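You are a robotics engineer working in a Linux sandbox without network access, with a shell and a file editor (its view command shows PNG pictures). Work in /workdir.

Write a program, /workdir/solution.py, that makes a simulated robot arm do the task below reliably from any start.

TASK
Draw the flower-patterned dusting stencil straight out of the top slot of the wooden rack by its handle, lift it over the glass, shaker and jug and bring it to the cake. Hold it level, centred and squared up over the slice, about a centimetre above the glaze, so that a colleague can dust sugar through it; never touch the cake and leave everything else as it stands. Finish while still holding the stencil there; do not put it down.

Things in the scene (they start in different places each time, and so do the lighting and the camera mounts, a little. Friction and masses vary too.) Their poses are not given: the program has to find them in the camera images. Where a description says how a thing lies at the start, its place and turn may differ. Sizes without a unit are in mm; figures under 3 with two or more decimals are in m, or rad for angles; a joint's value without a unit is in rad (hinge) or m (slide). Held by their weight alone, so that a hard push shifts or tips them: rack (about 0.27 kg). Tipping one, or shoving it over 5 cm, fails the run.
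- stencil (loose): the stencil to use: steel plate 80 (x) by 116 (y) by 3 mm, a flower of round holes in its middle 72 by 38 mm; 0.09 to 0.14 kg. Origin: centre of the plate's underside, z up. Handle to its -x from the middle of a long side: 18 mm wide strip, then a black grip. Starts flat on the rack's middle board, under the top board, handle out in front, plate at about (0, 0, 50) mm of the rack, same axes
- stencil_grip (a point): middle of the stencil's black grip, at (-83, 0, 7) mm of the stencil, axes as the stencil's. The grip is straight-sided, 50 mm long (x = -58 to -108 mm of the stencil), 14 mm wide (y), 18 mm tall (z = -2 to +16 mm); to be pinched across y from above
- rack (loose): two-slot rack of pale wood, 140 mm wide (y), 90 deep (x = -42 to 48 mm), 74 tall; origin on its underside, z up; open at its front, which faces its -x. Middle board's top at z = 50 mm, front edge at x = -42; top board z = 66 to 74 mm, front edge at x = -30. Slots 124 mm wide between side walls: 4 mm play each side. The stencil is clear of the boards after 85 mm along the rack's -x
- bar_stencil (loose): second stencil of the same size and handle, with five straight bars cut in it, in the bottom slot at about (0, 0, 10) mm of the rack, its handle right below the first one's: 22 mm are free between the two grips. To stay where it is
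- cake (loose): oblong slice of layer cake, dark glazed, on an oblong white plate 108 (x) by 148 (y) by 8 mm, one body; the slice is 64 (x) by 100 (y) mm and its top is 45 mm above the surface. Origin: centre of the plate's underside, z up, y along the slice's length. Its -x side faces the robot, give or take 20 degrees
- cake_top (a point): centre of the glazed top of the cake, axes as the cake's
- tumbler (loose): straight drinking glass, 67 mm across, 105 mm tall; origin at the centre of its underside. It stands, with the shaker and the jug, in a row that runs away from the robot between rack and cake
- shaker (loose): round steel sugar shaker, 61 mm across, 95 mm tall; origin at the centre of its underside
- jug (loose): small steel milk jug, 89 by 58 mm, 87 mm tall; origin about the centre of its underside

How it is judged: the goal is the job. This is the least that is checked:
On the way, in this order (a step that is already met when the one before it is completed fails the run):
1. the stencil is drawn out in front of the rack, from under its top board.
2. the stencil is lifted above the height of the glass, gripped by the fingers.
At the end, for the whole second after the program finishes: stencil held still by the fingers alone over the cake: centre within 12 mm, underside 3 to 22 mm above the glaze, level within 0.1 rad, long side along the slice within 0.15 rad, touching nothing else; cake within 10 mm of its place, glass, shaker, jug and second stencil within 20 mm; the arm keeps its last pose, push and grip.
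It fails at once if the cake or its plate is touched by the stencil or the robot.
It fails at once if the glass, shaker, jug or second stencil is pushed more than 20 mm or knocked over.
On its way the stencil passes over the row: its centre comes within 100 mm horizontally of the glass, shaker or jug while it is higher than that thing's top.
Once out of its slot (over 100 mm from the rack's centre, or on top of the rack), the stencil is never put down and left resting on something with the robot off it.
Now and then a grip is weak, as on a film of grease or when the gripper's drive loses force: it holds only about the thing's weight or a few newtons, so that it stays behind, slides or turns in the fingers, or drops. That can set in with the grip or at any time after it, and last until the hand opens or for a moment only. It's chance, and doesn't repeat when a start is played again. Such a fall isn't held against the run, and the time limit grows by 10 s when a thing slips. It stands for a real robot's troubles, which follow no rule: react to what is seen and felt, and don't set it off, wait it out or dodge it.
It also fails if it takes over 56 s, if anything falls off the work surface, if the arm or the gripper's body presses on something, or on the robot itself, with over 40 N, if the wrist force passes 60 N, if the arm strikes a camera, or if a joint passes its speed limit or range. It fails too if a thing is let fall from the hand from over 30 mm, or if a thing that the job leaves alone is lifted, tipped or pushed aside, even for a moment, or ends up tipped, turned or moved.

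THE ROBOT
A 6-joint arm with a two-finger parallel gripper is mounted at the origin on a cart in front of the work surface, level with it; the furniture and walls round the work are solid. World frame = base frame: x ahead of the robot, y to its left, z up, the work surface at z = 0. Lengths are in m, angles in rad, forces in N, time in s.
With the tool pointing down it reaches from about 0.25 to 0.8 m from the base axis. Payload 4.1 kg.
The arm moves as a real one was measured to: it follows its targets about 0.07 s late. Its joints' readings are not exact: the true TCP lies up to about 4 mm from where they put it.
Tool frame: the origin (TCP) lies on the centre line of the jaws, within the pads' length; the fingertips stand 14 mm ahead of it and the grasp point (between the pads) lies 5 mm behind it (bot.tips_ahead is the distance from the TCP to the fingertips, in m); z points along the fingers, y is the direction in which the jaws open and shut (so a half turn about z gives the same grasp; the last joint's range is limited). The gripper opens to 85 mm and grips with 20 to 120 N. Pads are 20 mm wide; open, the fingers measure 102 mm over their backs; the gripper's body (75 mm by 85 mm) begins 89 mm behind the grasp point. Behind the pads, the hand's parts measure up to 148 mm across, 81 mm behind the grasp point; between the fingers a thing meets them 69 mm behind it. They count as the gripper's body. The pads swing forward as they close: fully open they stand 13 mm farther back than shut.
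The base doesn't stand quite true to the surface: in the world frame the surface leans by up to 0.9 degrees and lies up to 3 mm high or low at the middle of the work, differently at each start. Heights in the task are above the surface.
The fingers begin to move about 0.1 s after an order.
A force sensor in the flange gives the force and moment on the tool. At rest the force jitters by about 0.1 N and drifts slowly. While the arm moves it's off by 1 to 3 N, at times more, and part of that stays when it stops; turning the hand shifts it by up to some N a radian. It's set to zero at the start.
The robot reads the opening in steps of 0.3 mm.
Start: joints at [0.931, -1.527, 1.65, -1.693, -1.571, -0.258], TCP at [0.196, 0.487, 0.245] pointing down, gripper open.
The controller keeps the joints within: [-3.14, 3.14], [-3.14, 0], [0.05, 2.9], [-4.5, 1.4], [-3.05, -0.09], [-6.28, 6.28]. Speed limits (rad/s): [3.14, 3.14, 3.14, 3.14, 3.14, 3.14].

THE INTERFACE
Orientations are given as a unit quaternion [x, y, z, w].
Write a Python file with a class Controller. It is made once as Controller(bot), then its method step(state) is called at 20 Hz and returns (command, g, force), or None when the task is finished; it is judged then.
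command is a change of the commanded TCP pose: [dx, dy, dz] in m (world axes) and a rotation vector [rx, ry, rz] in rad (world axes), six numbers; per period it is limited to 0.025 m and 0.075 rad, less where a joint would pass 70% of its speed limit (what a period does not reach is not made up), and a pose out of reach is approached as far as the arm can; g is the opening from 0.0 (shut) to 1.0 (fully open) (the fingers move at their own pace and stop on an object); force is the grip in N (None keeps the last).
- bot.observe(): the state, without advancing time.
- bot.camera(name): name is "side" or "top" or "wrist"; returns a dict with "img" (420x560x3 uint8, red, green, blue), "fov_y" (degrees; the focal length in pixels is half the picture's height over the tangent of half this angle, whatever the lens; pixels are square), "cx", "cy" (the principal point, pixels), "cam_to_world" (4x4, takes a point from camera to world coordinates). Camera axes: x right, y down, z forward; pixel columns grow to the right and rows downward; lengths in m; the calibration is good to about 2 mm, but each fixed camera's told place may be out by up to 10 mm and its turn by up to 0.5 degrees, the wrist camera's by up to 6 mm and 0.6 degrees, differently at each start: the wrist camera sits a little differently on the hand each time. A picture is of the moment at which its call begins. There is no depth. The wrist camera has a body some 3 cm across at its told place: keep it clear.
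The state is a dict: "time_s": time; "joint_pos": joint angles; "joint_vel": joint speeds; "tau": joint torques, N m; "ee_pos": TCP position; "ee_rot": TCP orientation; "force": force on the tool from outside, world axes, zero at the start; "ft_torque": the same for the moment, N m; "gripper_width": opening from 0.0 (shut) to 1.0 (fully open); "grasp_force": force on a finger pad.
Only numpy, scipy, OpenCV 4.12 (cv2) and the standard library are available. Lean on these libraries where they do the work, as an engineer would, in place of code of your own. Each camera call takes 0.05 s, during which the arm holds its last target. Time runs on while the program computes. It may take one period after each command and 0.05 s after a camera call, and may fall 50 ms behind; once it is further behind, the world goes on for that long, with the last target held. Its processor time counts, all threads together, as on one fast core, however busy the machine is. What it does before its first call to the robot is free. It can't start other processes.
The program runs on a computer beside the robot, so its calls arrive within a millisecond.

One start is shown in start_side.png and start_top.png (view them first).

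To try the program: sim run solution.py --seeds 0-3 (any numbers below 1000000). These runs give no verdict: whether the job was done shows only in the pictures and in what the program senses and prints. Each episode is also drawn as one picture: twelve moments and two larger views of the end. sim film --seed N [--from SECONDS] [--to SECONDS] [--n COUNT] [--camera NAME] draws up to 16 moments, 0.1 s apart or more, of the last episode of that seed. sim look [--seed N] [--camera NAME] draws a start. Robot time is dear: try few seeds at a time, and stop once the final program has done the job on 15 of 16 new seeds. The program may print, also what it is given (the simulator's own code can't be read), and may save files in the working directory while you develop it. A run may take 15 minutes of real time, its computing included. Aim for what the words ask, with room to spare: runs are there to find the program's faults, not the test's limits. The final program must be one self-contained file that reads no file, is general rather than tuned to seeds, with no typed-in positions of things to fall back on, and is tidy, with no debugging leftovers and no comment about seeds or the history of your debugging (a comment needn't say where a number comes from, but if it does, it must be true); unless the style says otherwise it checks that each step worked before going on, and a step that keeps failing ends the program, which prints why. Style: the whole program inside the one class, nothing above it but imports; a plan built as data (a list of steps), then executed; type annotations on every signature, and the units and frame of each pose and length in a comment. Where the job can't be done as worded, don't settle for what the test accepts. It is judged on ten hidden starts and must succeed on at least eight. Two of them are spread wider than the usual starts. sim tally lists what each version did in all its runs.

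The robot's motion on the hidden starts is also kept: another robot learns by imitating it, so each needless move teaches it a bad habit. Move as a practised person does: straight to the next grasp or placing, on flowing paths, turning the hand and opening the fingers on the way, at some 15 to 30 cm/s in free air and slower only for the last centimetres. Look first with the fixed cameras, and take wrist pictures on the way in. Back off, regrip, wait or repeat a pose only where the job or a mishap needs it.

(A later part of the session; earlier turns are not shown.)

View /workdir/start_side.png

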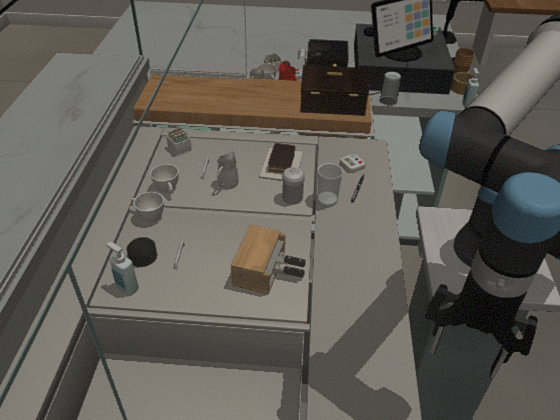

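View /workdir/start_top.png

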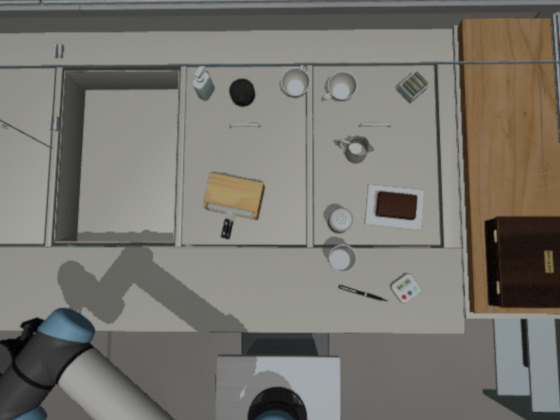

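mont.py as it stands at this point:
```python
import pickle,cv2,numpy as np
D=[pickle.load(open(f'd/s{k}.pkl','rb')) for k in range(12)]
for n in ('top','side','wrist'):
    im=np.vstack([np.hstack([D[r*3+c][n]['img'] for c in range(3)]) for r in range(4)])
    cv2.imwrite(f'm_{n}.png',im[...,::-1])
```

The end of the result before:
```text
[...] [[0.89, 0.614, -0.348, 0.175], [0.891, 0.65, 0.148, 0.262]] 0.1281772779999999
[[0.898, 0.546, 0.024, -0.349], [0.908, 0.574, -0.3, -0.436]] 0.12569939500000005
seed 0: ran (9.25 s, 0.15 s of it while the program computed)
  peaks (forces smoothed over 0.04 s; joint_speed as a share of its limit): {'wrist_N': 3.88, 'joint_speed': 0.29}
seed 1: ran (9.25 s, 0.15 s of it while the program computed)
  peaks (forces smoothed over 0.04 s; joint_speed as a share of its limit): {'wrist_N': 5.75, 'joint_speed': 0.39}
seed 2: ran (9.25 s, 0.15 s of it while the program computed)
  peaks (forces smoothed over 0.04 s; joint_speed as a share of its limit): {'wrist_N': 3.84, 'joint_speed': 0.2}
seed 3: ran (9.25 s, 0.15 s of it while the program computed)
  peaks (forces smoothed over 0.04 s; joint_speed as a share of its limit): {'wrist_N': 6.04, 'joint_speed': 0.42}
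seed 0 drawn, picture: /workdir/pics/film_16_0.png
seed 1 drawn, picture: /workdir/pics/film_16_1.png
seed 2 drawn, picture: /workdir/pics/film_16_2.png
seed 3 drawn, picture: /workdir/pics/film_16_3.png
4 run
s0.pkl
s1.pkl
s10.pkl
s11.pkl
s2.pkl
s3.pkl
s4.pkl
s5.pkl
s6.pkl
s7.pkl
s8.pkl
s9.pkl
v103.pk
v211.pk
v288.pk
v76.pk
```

```bash
cd /workdir; cat > m2.py <<'E'
import pickle,cv2,numpy as np,glob
rows=[]
for f in sorted(glob.glob('d/v*.pk')):
    d=pickle.load(open(f,'rb'));L=d['log']
    print(f,[(round(s['time_s'],2),s['ee_pos'].round(3).tolist()) for s,c in L][3:9])
    rows.append(np.hstack([L[i][1]['img'] for i in (3,4,7,11)]))
cv2.imwrite('z.png',np.vstack(rows)[...,::-1])
cv2.imwrite('z2.png',cv2.resize(L[7][1]['img'],None,fx=3,fy=3,interpolation=cv2.INTER_CUBIC)[...,::-1])
E
python3 m2.py
```

View /workdir/z.png

View /workdir/z2.png

```text
d/v103.pk [(2.45, [0.536, 0.172, 0.188]), (3.0, [0.585, 0.126, 0.18]), (3.4, [0.586, 0.125, 0.164]), (3.8, [0.586, 0.125, 0.124]), (4.65, [0.586, 0.125, 0.1]), (6.1, [0.583, 0.098, 0.2])]
d/v211.pk [(2.45, [0.503, -0.147, 0.188]), (3.0, [0.547, -0.239, 0.18]), (3.4, [0.548, -0.24, 0.164]), (3.8, [0.548, -0.24, 0.124]), (4.65, [0.548, -0.24, 0.1]), (6.1, [0.549, -0.204, 0.2])]
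d/v288.pk [(2.45, [0.504, -0.185, 0.189]), (3.0, [0.549, -0.283, 0.18]), (3.4, [0.55, -0.285, 0.164]), (3.8, [0.55, -0.285, 0.124]), (4.65, [0.55, -0.285, 0.1]), (6.1, [0.544, -0.246, 0.2])]
d/v76.pk [(2.45, [0.527, 0.154, 0.188]), (3.0, [0.575, 0.105, 0.18]), (3.4, [0.576, 0.104, 0.164]), (3.8, [0.576, 0.104, 0.124]), (4.65, [0.576, 0.104, 0.1]), (6.1, [0.574, 0.072, 0.2])]
```

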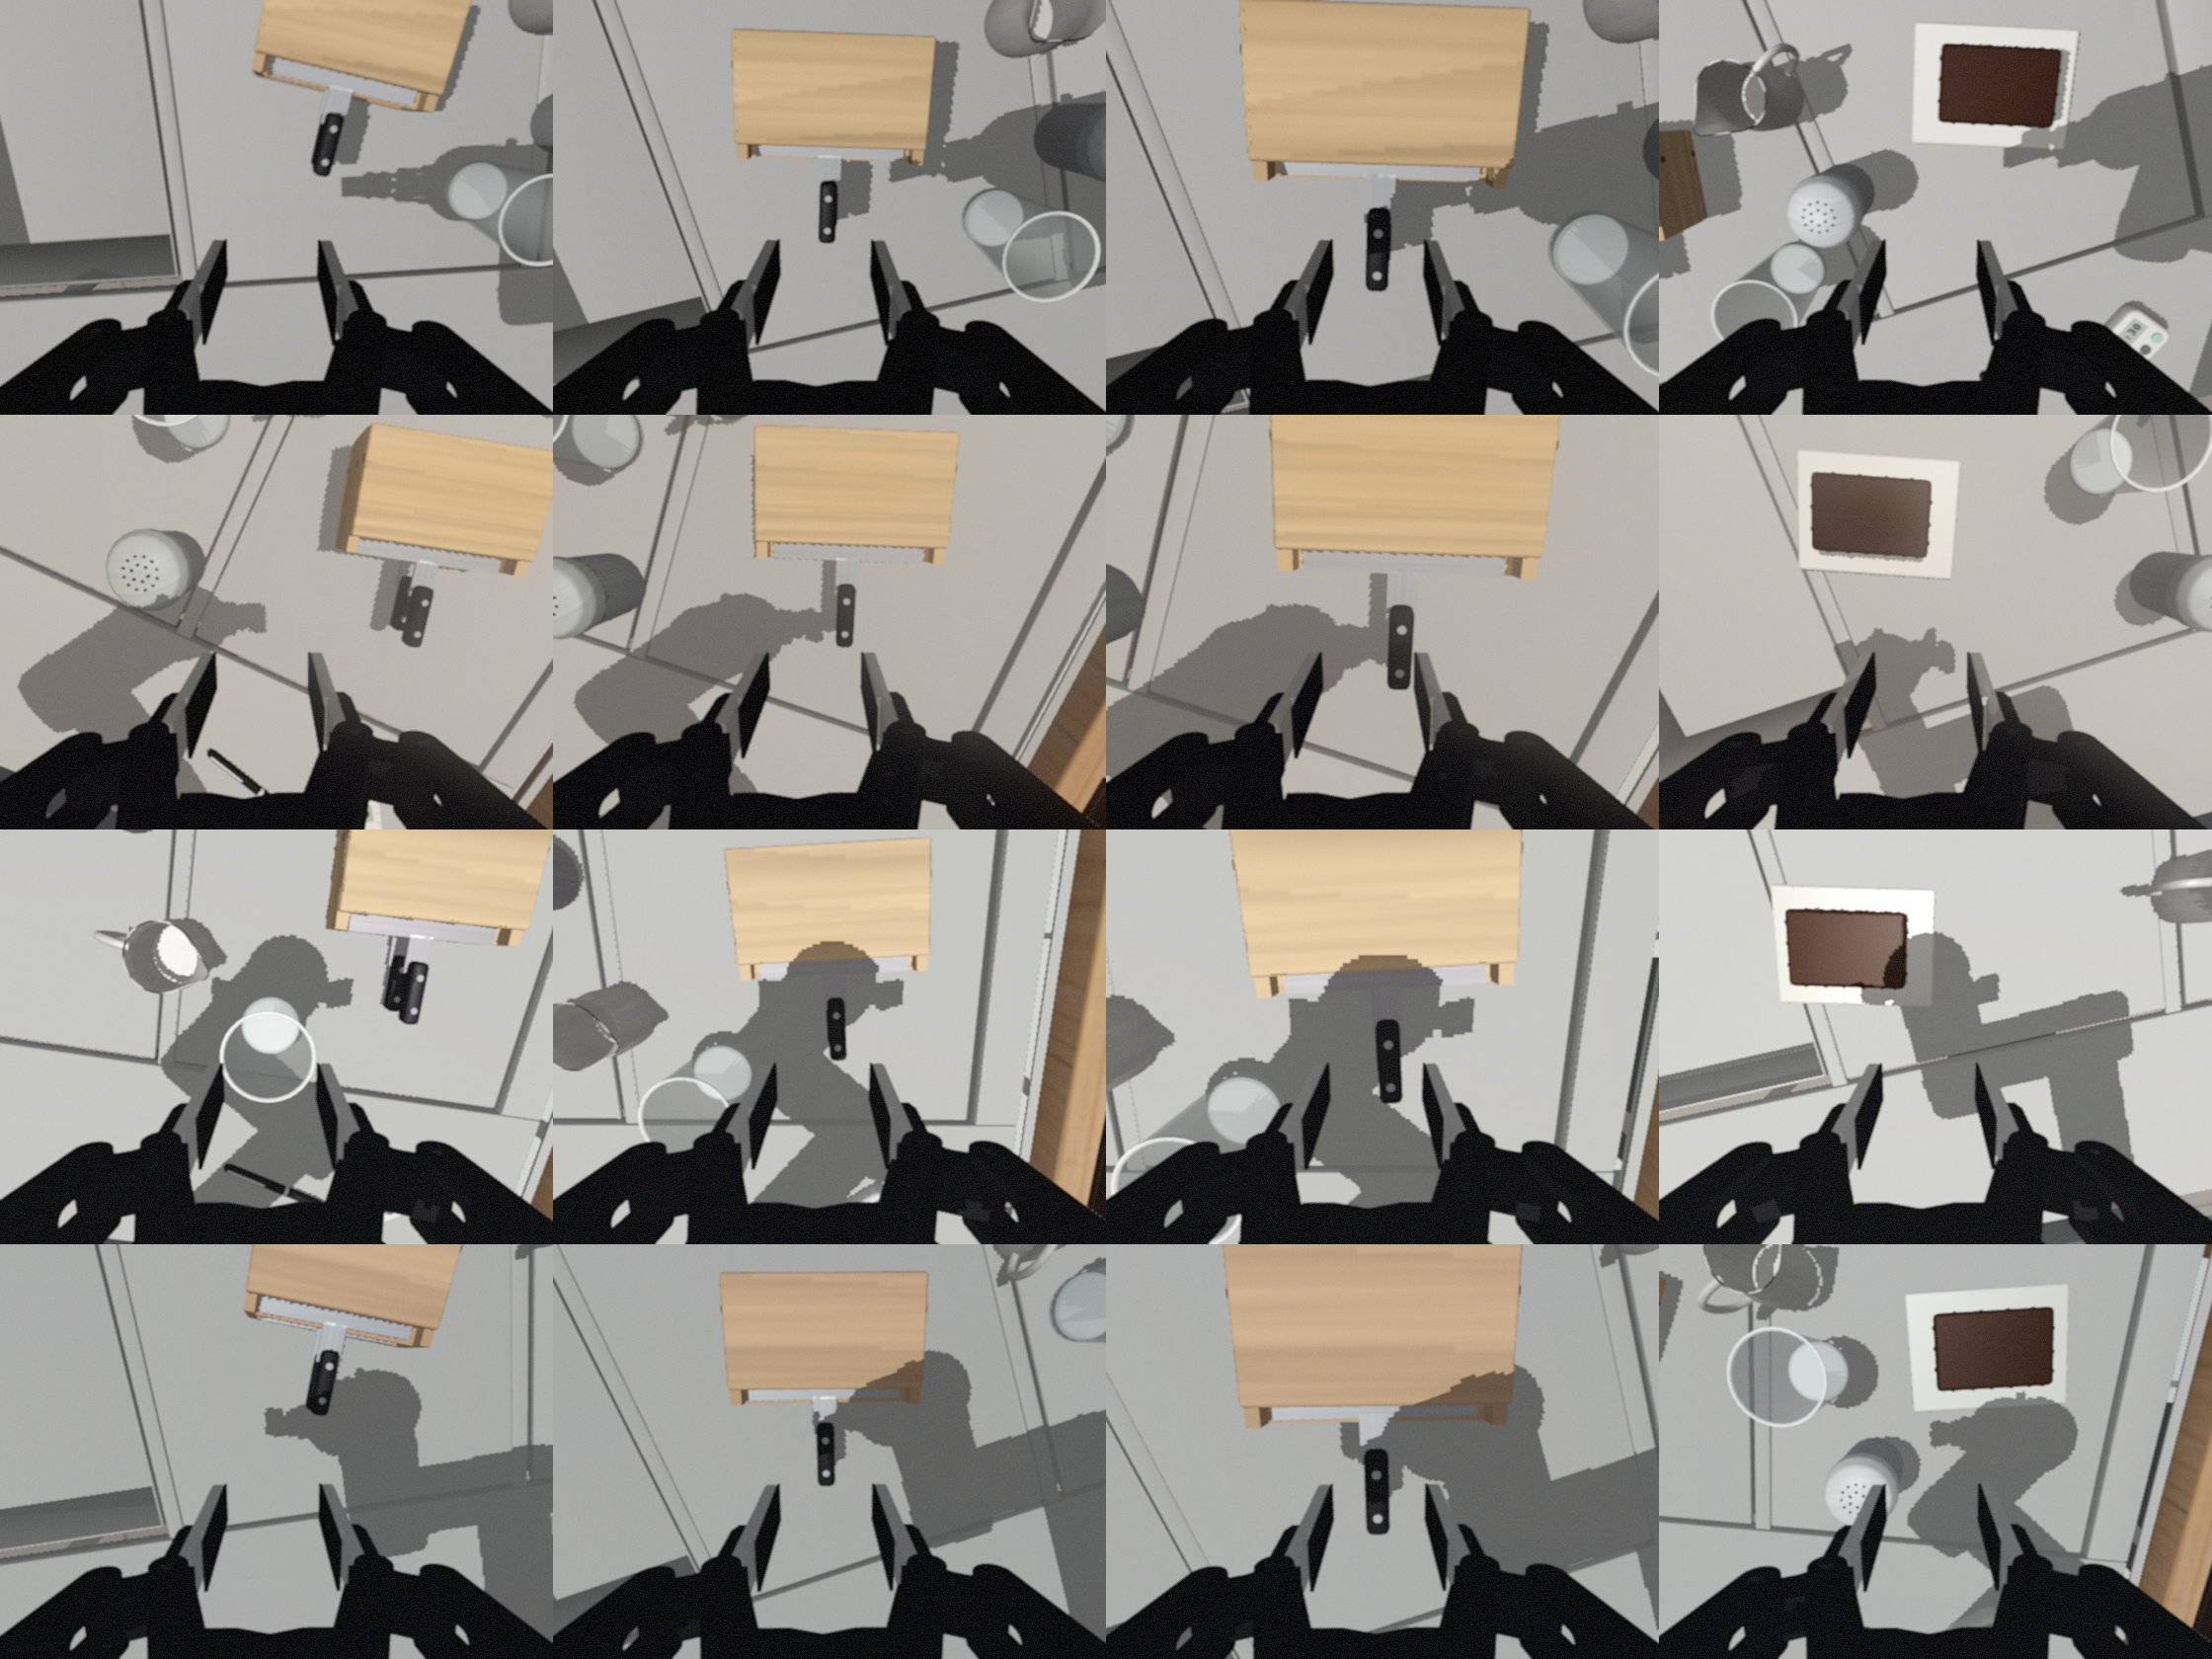

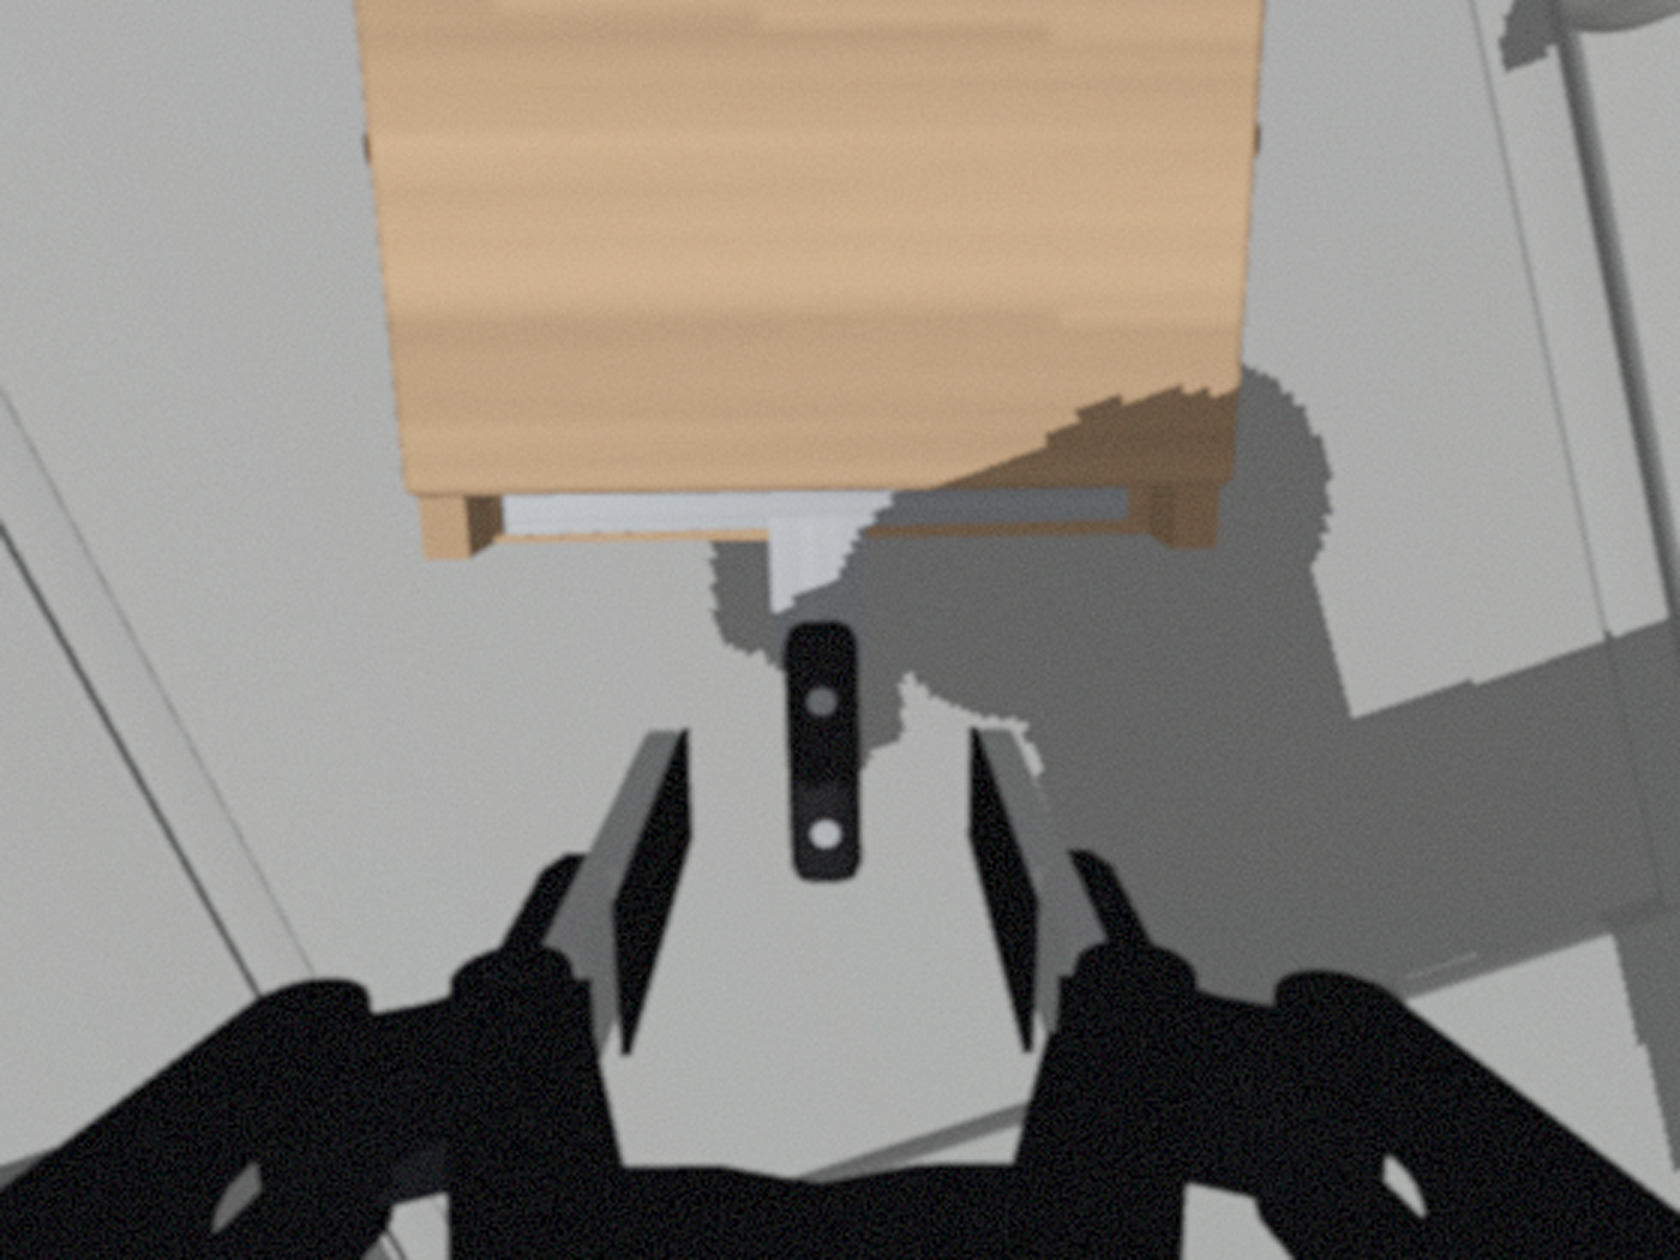

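```bash
cd /workdir; cat > fit.py <<'E'
import pickle,cv2,numpy as np,time,glob,itertools
from scipy.spatial.transform import Rotation
from scipy.optimize import least_squares
WOOD=(1.,0.,-1.); DARK=(0.,-1.,0.); STEEL=(-1.,0.,1.); ANY=(0.,0.,0.)
def frames(v):
    v=np.atleast_2d(v); T=np.tile(np.eye(4),(len(v),1,1)); T[:,:3,3]=v[:,:3]; T[:,:3,:3]=Rotation.from_euler('ZYX',v[:,3:]).as_matrix(); return T
def frame(x=0,y=0,z=0,yaw=0,pitch=0,roll=0): return frames(np.array([x,y,z,yaw,pitch,roll],float))[0]
def edge(a,b,out,tone,n,rim=False):
    a,b=np.array(a)/1000,np.array(b)/1000
    return np.c_[np.linspace(a,b,n),np.tile([*(b-a)/np.linalg.norm(b-a),*out,*tone,rim],(n,1))]
def outline(x0,x1,hy,z,tone,n,rim=True,c=4):
    return np.vstack([edge((x0,-hy+c,z),(x0,hy-c,z),(-1,0,0),tone,n,rim),edge((x1,-hy+c,z),(x1,hy-c,z),(1,0,0),tone,n,rim),
      edge((x0+c,-hy,z),(x1-c,-hy,z),(0,-1,0),tone,n,rim),edge((x0+c,hy,z),(x1-c,hy,z),(0,1,0),tone,n,rim)])
def view(c,pose=None):
    f=210/np.tan(np.radians(c['fov_y'])/2); K=np.array([[f,0,c['cx']],[0,f,c['cy']],[0,0,1]])
    pose=c['cam_to_world'] if pose is None else pose
    return dict(img=cv2.GaussianBlur(c['img'].astype('f4'),(0,0),.8),K=K,pose=pose,P=K@np.linalg.inv(pose)[:3],raw=c['img'])
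def proj(P,T,pts):
    M=P@T; h=pts@np.swapaxes(M[...,:3],-1,-2)+M[...,None,:,3]
    return h[...,:2]/np.maximum(h[...,2:],1e-3)
def normals(v,T,m):
    p=proj(v['P'],T,m[:,:3]); t=proj(v['P'],T,m[:,:3]+1e-3*m[:,3:6])-p; o=proj(v['P'],T,m[:,:3]+1e-3*m[:,6:9])-p
    n=t[...,::-1]*[1,-1]; n/=np.linalg.norm(n,axis=-1,keepdims=True)+1e-9
    return p,n*np.where((n*o).sum(-1,keepdims=True)<0,-1,1)
def sample(v,q):
    s=q.shape[:-1]; return cv2.remap(v['img'],q.reshape(s[0],-1,2).astype('f4'),None,cv2.INTER_LINEAR,borderMode=cv2.BORDER_REPLICATE).reshape(*s,3)
def contrast(d,tone):
    return np.where(tone.any(-1),(d*tone).sum(-1),np.abs(d).max(-1))
def visible(v,T,m):
    p=proj(v['P'],T,m[:,:3]); eye=(np.linalg.inv(T)@v['pose'])[:3,3]-m[:,:3]
    facing=(eye*m[:,6:9]).sum(1)/np.linalg.norm(eye,axis=1)
    return m[(p>4).all(1)&(p<[555,415]).all(1)&~((m[:,12]>0)&(facing>.02))]
def search(v,m,Ts,w):
    p,n=normals(v,Ts,m); s=np.clip(contrast(sample(v,p-w*n)-sample(v,p+w*n),m[:,9:12]),0,30).mean(1); return Ts[s.argmax()],s.max()
def match(v,T,m,reach):
    m=visible(v,T,m); p,n=normals(v,T,m); k=np.arange(-reach-1,reach+1.1,.5)
    c=sample(v,p[:,None]+k[None,:,None]*n[:,None]); g=contrast(c[:,:-4]-c[:,4:],m[:,None,9:12])
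    i=g[:,1:-1].argmax(1)+1; r=np.arange(len(m)); a,b,c=g[r,i-1],g[r,i],g[r,i+1]
    ok=(b>5)&(b>=a)&(b>=c); d=k[i+2]+.25*(a-c)/np.minimum(a-2*b+c,-1e-6)
    return m[ok,:3],(p+d[:,None]*n)[ok],n[ok],len(m)
def refine(vs,m,T0,sig,start=None,reaches=(6,3,2),base=np.eye(4)):
    sig=np.array(sig,float); u=np.zeros(6)
    if start is not None:
        D=np.linalg.inv(T0)@start; u=np.r_[D[:3,3],Rotation.from_matrix(D[:3,:3]).as_euler('ZYX')]/sig
    for reach in reaches:
        T=T0@frames(u*sig)[0]; ms=[match(v,T,m,reach) for v in vs]
        for _ in range(4):
            Ts=T0@frames((u+np.vstack([np.zeros(6),1e-3*np.eye(6)]))*sig)
            e=np.hstack([((proj(v['P'],Ts,p)-q)*n).sum(-1) for v,(p,q,n,_) in zip(vs,ms)])
            J=(e[1:]-e[0])/1e-3; w=1/(1+(e[0]/(.25*reach))**2)
            u-=np.linalg.solve((J*w)@J.T+np.eye(6),(J*w)@e[0]+u)
    return T0@frames(u*sig)[0],(abs(e[0])<1).sum()/max(1,sum(x[3] for x in ms)),u*sig,np.median(abs(e[0]))
def grid(*ax): return frames(np.array(list(itertools.product(*ax,*[[0.]]*(6-len(ax))))))
def tool(s):
    T=np.eye(4);T[:3,:3]=Rotation.from_quat(s['ee_rot']).as_matrix();T[:3,3]=s['ee_pos'];return T
def pads(hw=10,hy=42.5,tip=1):
    return np.vstack([e for y in (-hy,hy) for e in (edge((-hw+2,y,tip),(hw-4,y,tip),(0,0,1),DARK,10),edge((-hw,y,tip-3),(-hw,y,tip-30),(-1,0,0),DARK,10),edge((hw,y,tip-6),(hw,y,tip-30),(1,0,0),DARK,10))])
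def mount(c,s,m):
    X=np.linalg.inv(tool(s))@c['cam_to_world']; v=view(c,X); r=np.arange(-.009,.0091,.001)
    T,_=search(v,m,grid(r,r,[-.004,0,.004]),2)
    T,q,u,e=refine([v],m,np.eye(4),[.004,.004,.004,.005,.005,.005],T)
    return np.linalg.inv(T)@X,q,u,e,v,T
def draw(v,T,m,im=None,col=(255,0,0),k=3):
    if im is None: im=cv2.resize(v['raw'],None,fx=k,fy=k,interpolation=cv2.INTER_CUBIC)
    for p in proj(v['P'],T,m[:,:3]): cv2.circle(im,tuple(np.round((p+.5)*k-.5).astype(int).tolist()),2,col,-1)
    return im
def vec(T): return np.r_[T[:3,3]*1000,np.degrees(Rotation.from_matrix(T[:3,:3]).as_euler('ZYX'))].round(2)
RACK=outline(-30,48,70,74,WOOD,16); 
ST=np.vstack([edge((-104,y,12),(-62,y,12),(0,y/7,0),DARK,12) for y in(-7,7)]+[edge((-108,-3,14),(-108,3,14),(-1,0,0),DARK,3)]+[edge((-39,y,3),(-36,y,3),(0,y/58,0),STEEL,3) for y in (-58,58)]+[edge((-40,s*14,3),(-40,s*54,3),(-1,0,0),STEEL,6) for s in(-1,1)])
CAKE=outline(-32,32,50,45,DARK,16,c=6); PLATE=outline(-54,54,74,8,ANY,12)
if __name__=='__main__':
  np.set_printoptions(suppress=True,linewidth=200)
  for hw in (10,10.5,11):
    U=[]
    for k in range(12):
        d=pickle.load(open(f'd/s{k}.pkl','rb'));t=time.process_time();X,q,u,e,v,T=mount(d['wrist'],d['state'],pads(hw));U.append(np.r_[vec(T),q,e])
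        if hw==10: print(U[-1].round(2),round(time.process_time()-t,3))
    print(hw,np.mean(U,0).round(2))
  for f in sorted(glob.glob('d/v*.pk')):
    d=pickle.load(open(f,'rb'));X,*_=mount(d['w0'],d['s0'],pads());_,x,y,a=d['rack'];R0=frame(x,y,0,a);print(f,vec(R0))
    for i in (4,5,6,7):
        s,c=d['log'][i];v=view(c,tool(s)@X);r=np.arange(-.027,.028,.003);t=time.process_time()
        T,_=search(v,visible(v,R0,RACK),R0@grid(r,r,[0],[-.04,0,.04]),3)
        T,q,u,e=refine([v],RACK,R0,[.02,.02,.01,.05,.005,.005],T)
        S,q2,u2,e2=refine([v],ST,T@frame(z=.05),[.002,.002,1e-4,.02,1e-4,1e-4])
        print(vec(T),round(q,2),round(e,2),'|',(u2*[1e3,1e3,1e3,57,57,57]).round(2)[[0,1,3]],round(q2,2),round(e2,2),round(time.process_time()-t,3))
    im=draw(v,S,ST,draw(v,T,RACK),(0,255,0));cv2.imwrite('z.png',im[...,::-1])
    _,x,y,a=d['cake'];C0=frame(x,y,0,a)
    for nm,M in(('cake',CAKE),('plate',PLATE)):
      for i in (10,11,12,13):
        s,c=d['log'][i];v=view(c,tool(s)@X)
        if len(visible(v,C0,CAKE))<20: continue
        T,_=search(v,visible(v,C0,CAKE),C0@grid(r,r,[0],[-.04,0,.04]),3)
        T,q,u,e=refine([v],M,C0,[.02,.02,.01,.05,.005,.005],T);print('  ',nm,vec(T),round(q,2),round(e,2))
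E
python3 fit.py
```

View /workdir/z.png

```text
[-3.1  -0.27 -2.62  0.05  0.   -0.1   0.87  0.31] 0.019
[-2.18  0.3  -5.08 -0.11 -0.    0.18  0.98  0.3 ] 0.017
[ 1.12 -1.3  -5.73 -0.05 -0.01  0.1   0.98  0.33] 0.015
[-1.58 -5.38 -4.13 -0.1  -0.01  0.1   0.85  0.28] 0.014
[ 5.23  0.15 -1.09  0.04 -0.01 -0.01  1.    0.31] 0.014
[ 0.66  0.45 -7.69 -0.06 -0.02  0.1   0.98  0.32] 0.015
[ 0.6  -2.77 -4.72 -0.08 -0.03  0.08  1.    0.36] 0.014
[ 2.21 -1.28  1.23 -0.09 -0.02  0.06  0.83  0.27] 0.015
[-2.39 -5.19 -0.43 -0.1  -0.    0.15  0.97  0.32] 0.015
[-0.29 -3.08 -4.81  0.07 -0.01 -0.1   0.88  0.26] 0.015
[ 1.58  1.22 -4.48 -0.05  0.    0.05  0.75  0.37] 0.015
[-3.5   0.78 -1.48  0.04 -0.01 -0.08  0.97  0.28] 0.015
10 [-0.14 -1.36 -3.42 -0.04 -0.01  0.04  0.92  0.31]
10.5 [-0.31 -1.34 -3.4  -0.01  0.01  0.08  1.    0.16]
11 [-0.54 -1.36 -3.42 -0.06  0.01  0.06  0.84  0.32]
d/v103.pk [666. 104.   0. -15.   0.   0.]
[658.06 103.69  -1.46 -16.72   0.01   0.01] 0.95 0.2 | [-0.05  0.09 -0.03] 0.87 0.12 0.017
[657.86 103.86  -1.93 -16.71   0.     0.01] 0.95 0.2 | [-0.1   0.07 -0.01] 0.87 0.21 0.018
[657.82 104.02  -1.89 -16.71   0.01   0.03] 0.95 0.25 | [-0.27 -0.06 -0.1 ] 0.82 0.18 0.014
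[658.12 104.1   -1.26 -16.71  -0.04   0.06] 0.92 0.16 | [-0.59 -0.12 -0.13] 0.82 0.23 0.014
   cake [ 624.85 -260.02    0.    -21.94    0.01    0.01] 1.0 0.15
   cake [ 625.48 -265.6   -10.72  -22.13   -0.      0.01] 1.0 0.22
   cake [ 626.05 -264.72  -10.21  -21.93   -0.01    0.  ] 1.0 0.26
Traceback (most recent call last):
  File "/workdir/fit.py", line 91, in <module>
    s,c=d['log'][i];v=view(c,tool(s)@X)
        ~~~~~~~~^^^
IndexError: list index out of range
```

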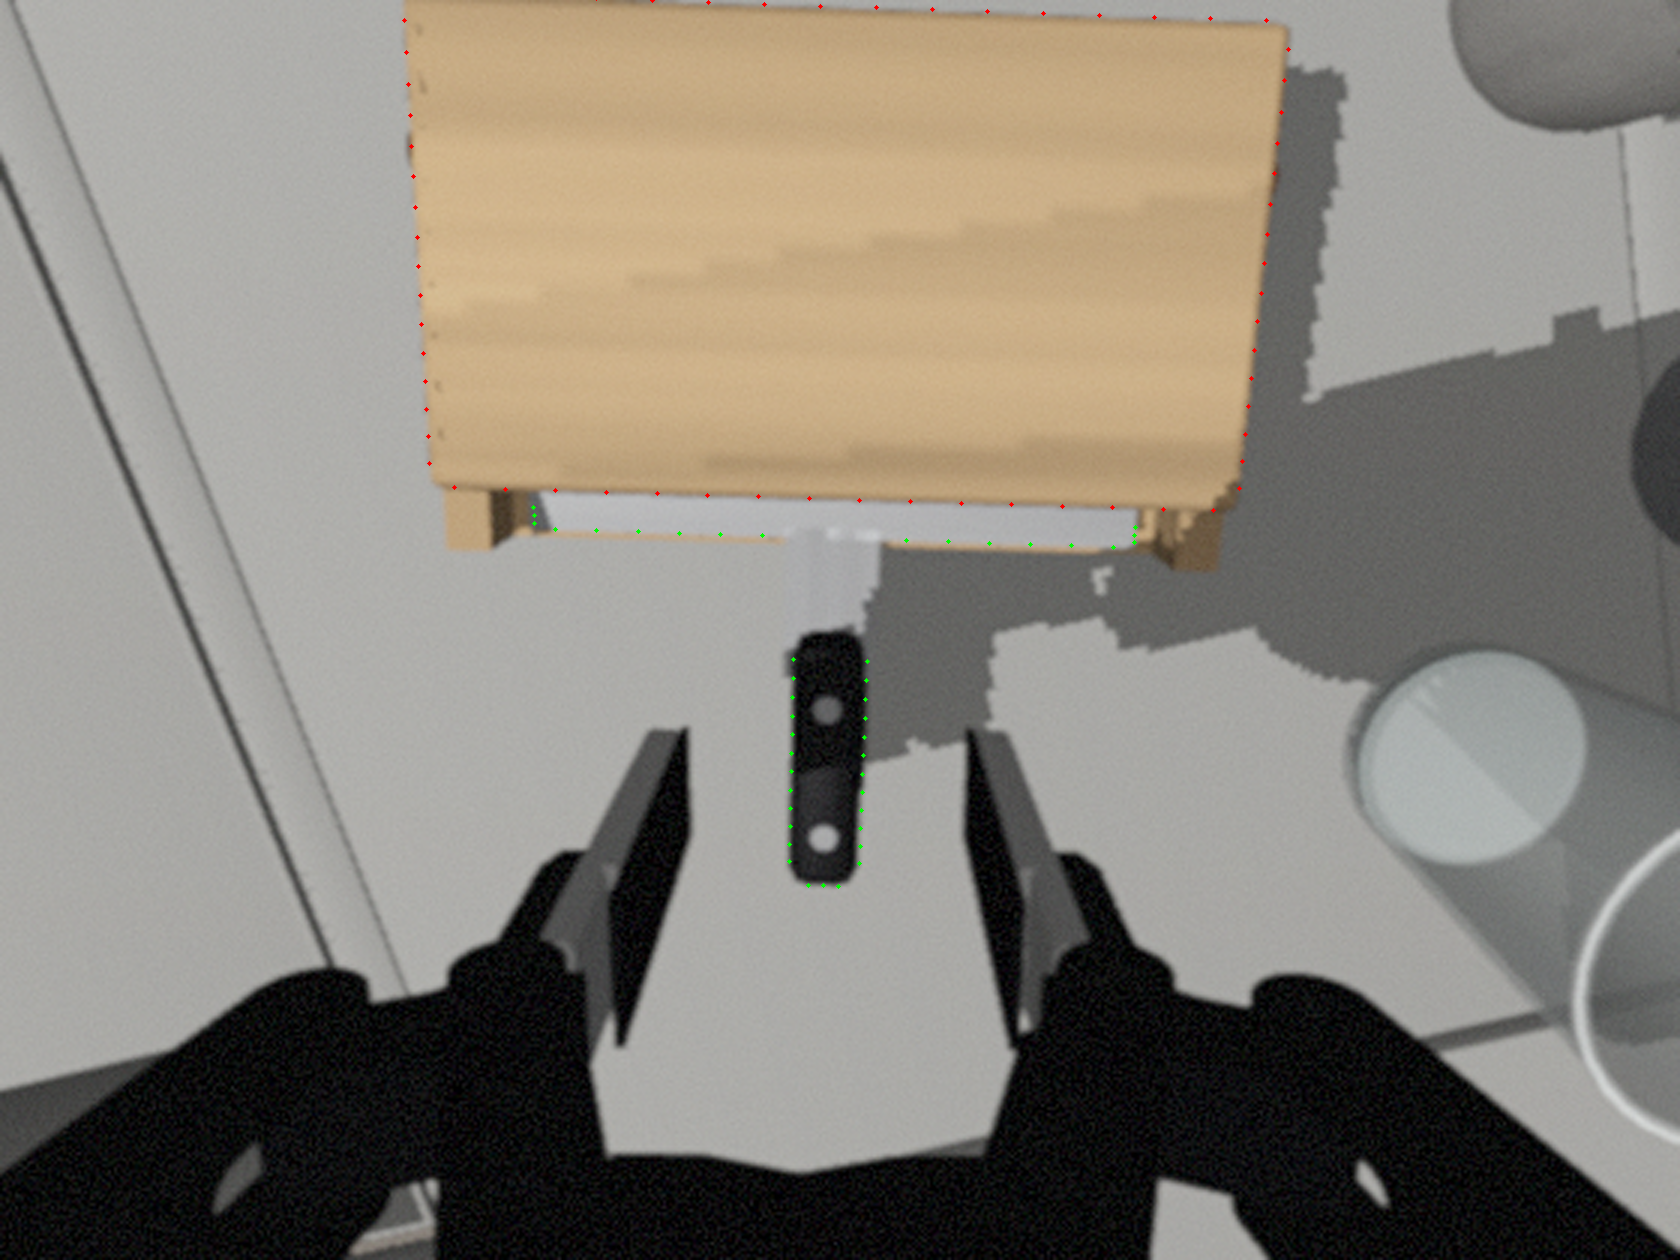

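```bash
cd /workdir; sed -i 's/(10,11,12,13)/(10,11,12)/; s/for hw in (10,10.5,11)/for hw in (10.7,)/; s/def pads(hw=10,hy=42.5/def pads(hw=10.7,hy=43.3/' fit.py; cat >> fit.py <<'E'
    im=draw(v,T,CAKE,draw(v,T,PLATE),(0,255,0));cv2.imwrite('z_%s.png'%f[3:-3],im[:700,400:1300,::-1])
E
python3 fit.py; python3 -c "
import cv2,glob,numpy as np
a=[cv2.imread(f) for f in sorted(glob.glob('/workdir/z_*.png'))];cv2.imwrite('/workdir/z.png',np.vstack([np.hstack(a[:2]),np.hstack(a[2:])]))"; rm z_*
```

View /workdir/z.png

```text
10.7 [-1.64 -1.43 -0.21 -0.    0.01  0.08  1.    0.16]
d/v103.pk [666. 104.   0. -15.   0.   0.]
[659.71 103.48   1.68 -16.58   0.01   0.01] 0.95 0.19 | [-0.07  0.11 -0.  ] 0.84 0.14 0.016
[659.52 103.62   1.24 -16.57   0.01   0.01] 0.95 0.22 | [-0.11  0.07  0.01] 0.87 0.21 0.016
[659.49 103.75   1.27 -16.56   0.01   0.03] 0.95 0.24 | [-0.28 -0.06 -0.09] 0.82 0.18 0.013
[659.79 103.8    1.9  -16.56  -0.03   0.06] 0.91 0.15 | [-0.6  -0.12 -0.12] 0.82 0.22 0.014
   cake [ 626.86 -262.01    0.3   -21.78    0.02    0.01] 1.0 0.2
   cake [ 627.24 -265.91   -7.68  -21.97   -0.      0.01] 1.0 0.22
   cake [ 627.68 -265.05   -7.13  -21.78   -0.01    0.  ] 1.0 0.25
   plate [ 628.59 -264.76   -8.43  -21.94    0.01    0.  ] 0.76 0.09
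   plate [ 627.47 -265.23   -6.67  -21.82    0.01   -0.04] 0.98 0.3
   plate [ 627.68 -264.24   -6.77  -21.73    0.     -0.  ] 0.98 0.3
d/v211.pk [ 626. -212.    0.   20.    0.    0.]
[ 638.35 -231.62   -1.01   17.98    0.06   -0.02] 0.97 0.15 | [-3.14  1.24 -0.24] 0.78 0.23 0.016
[ 638.4  -231.61   -1.21   17.95    0.06   -0.01] 0.97 0.12 | [-3.18  1.52 -0.04] 0.71 0.23 0.017
[ 638.57 -231.38   -0.97   17.99    0.04    0.  ] 0.93 0.12 | [-3.33  1.25 -0.29] 0.71 0.12 0.013
[ 638.65 -231.27   -0.8    17.98    0.05   -0.  ] 0.93 0.13 | [-3.51  1.44 -0.16] 0.76 0.26 0.013
   cake [645.3  187.59  -1.9  -23.16   0.     0.  ] 1.0 0.12
   cake [644.92 190.16  -5.41 -22.98  -0.01  -0.01] 0.97 0.16
   cake [644.77 190.16  -4.84 -22.97   0.    -0.01] 1.0 0.15
   plate [644.84 190.91  -8.62 -22.99   0.    -0.02] 0.86 0.15
   plate [645.05 190.61  -6.96 -22.84   0.01   0.04] 1.0 0.2
   plate [644.99 189.91  -6.64 -22.82   0.02  -0.  ] 0.96 0.19
d/v288.pk [ 634. -288.    0.    0.    0.    0.]
[ 634.26 -287.19   -1.59    3.12   -0.03   -0.  ] 0.94 0.11 | [-1.39 -0.18 -0.24] 0.58 0.25 0.016
[ 634.28 -287.17   -1.51    3.11   -0.04    0.  ] 0.94 0.1 | [-1.37 -0.23 -0.15] 0.69 0.27 0.016
[ 634.41 -287.14   -1.39    3.18   -0.06   -0.  ] 0.91 0.15 | [-1.39 -0.09 -0.13] 0.58 0.29 0.013
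[ 634.49 -287.16   -1.3     3.1    -0.07    0.  ] 0.91 0.17 | [-1.5  -0.18 -0.03] 0.6 0.52 0.012
   cake [566.24 213.38  -4.73 -14.97  -0.02  -0.01] 1.0 0.25
   cake [565.97 213.31  -5.25 -14.89  -0.    -0.  ] 1.0 0.17
   plate [566.07 214.06  -4.23 -14.42  -0.02   0.07] 0.79 0.29
   plate [566.54 213.84  -5.84 -14.75  -0.02   0.01] 0.94 0.13
d/v76.pk [654.  76.   0. -20.   0.   0.]
[650.17  79.89   3.75 -19.56   0.01   0.02] 0.95 0.14 | [0.49 0.91 0.57] 0.93 0.4 0.016
[650.03  79.86   3.77 -19.59   0.02   0.04] 0.95 0.15 | [0.48 0.85 0.6 ] 0.91 0.36 0.016
[641.82  82.53   4.05 -19.33   0.01   0.01] 0.62 0.08 | [-0.    0.29 -0.04] 0.38 0.5 0.013
[650.13  79.56   4.23 -19.45   0.    -0.  ] 0.94 0.06 | [0.18 0.92 0.55] 0.87 0.27 0.013
   cake [ 640.57 -298.48   -4.9     9.14   -0.02    0.01] 1.0 0.2
   cake [ 640.51 -297.58   -5.08    9.1    -0.     -0.  ] 1.0 0.16
   cake [ 640.54 -297.32   -3.65    9.11    0.      0.  ] 1.0 0.23
   plate [ 640.05 -296.95   -6.11    9.45   -0.01    0.02] 0.89 0.17
   plate [ 640.4  -297.42   -4.93    9.13   -0.     -0.03] 0.98 0.16
   plate [ 640.6  -296.57   -4.93    9.15   -0.     -0.  ] 0.98 0.21
```

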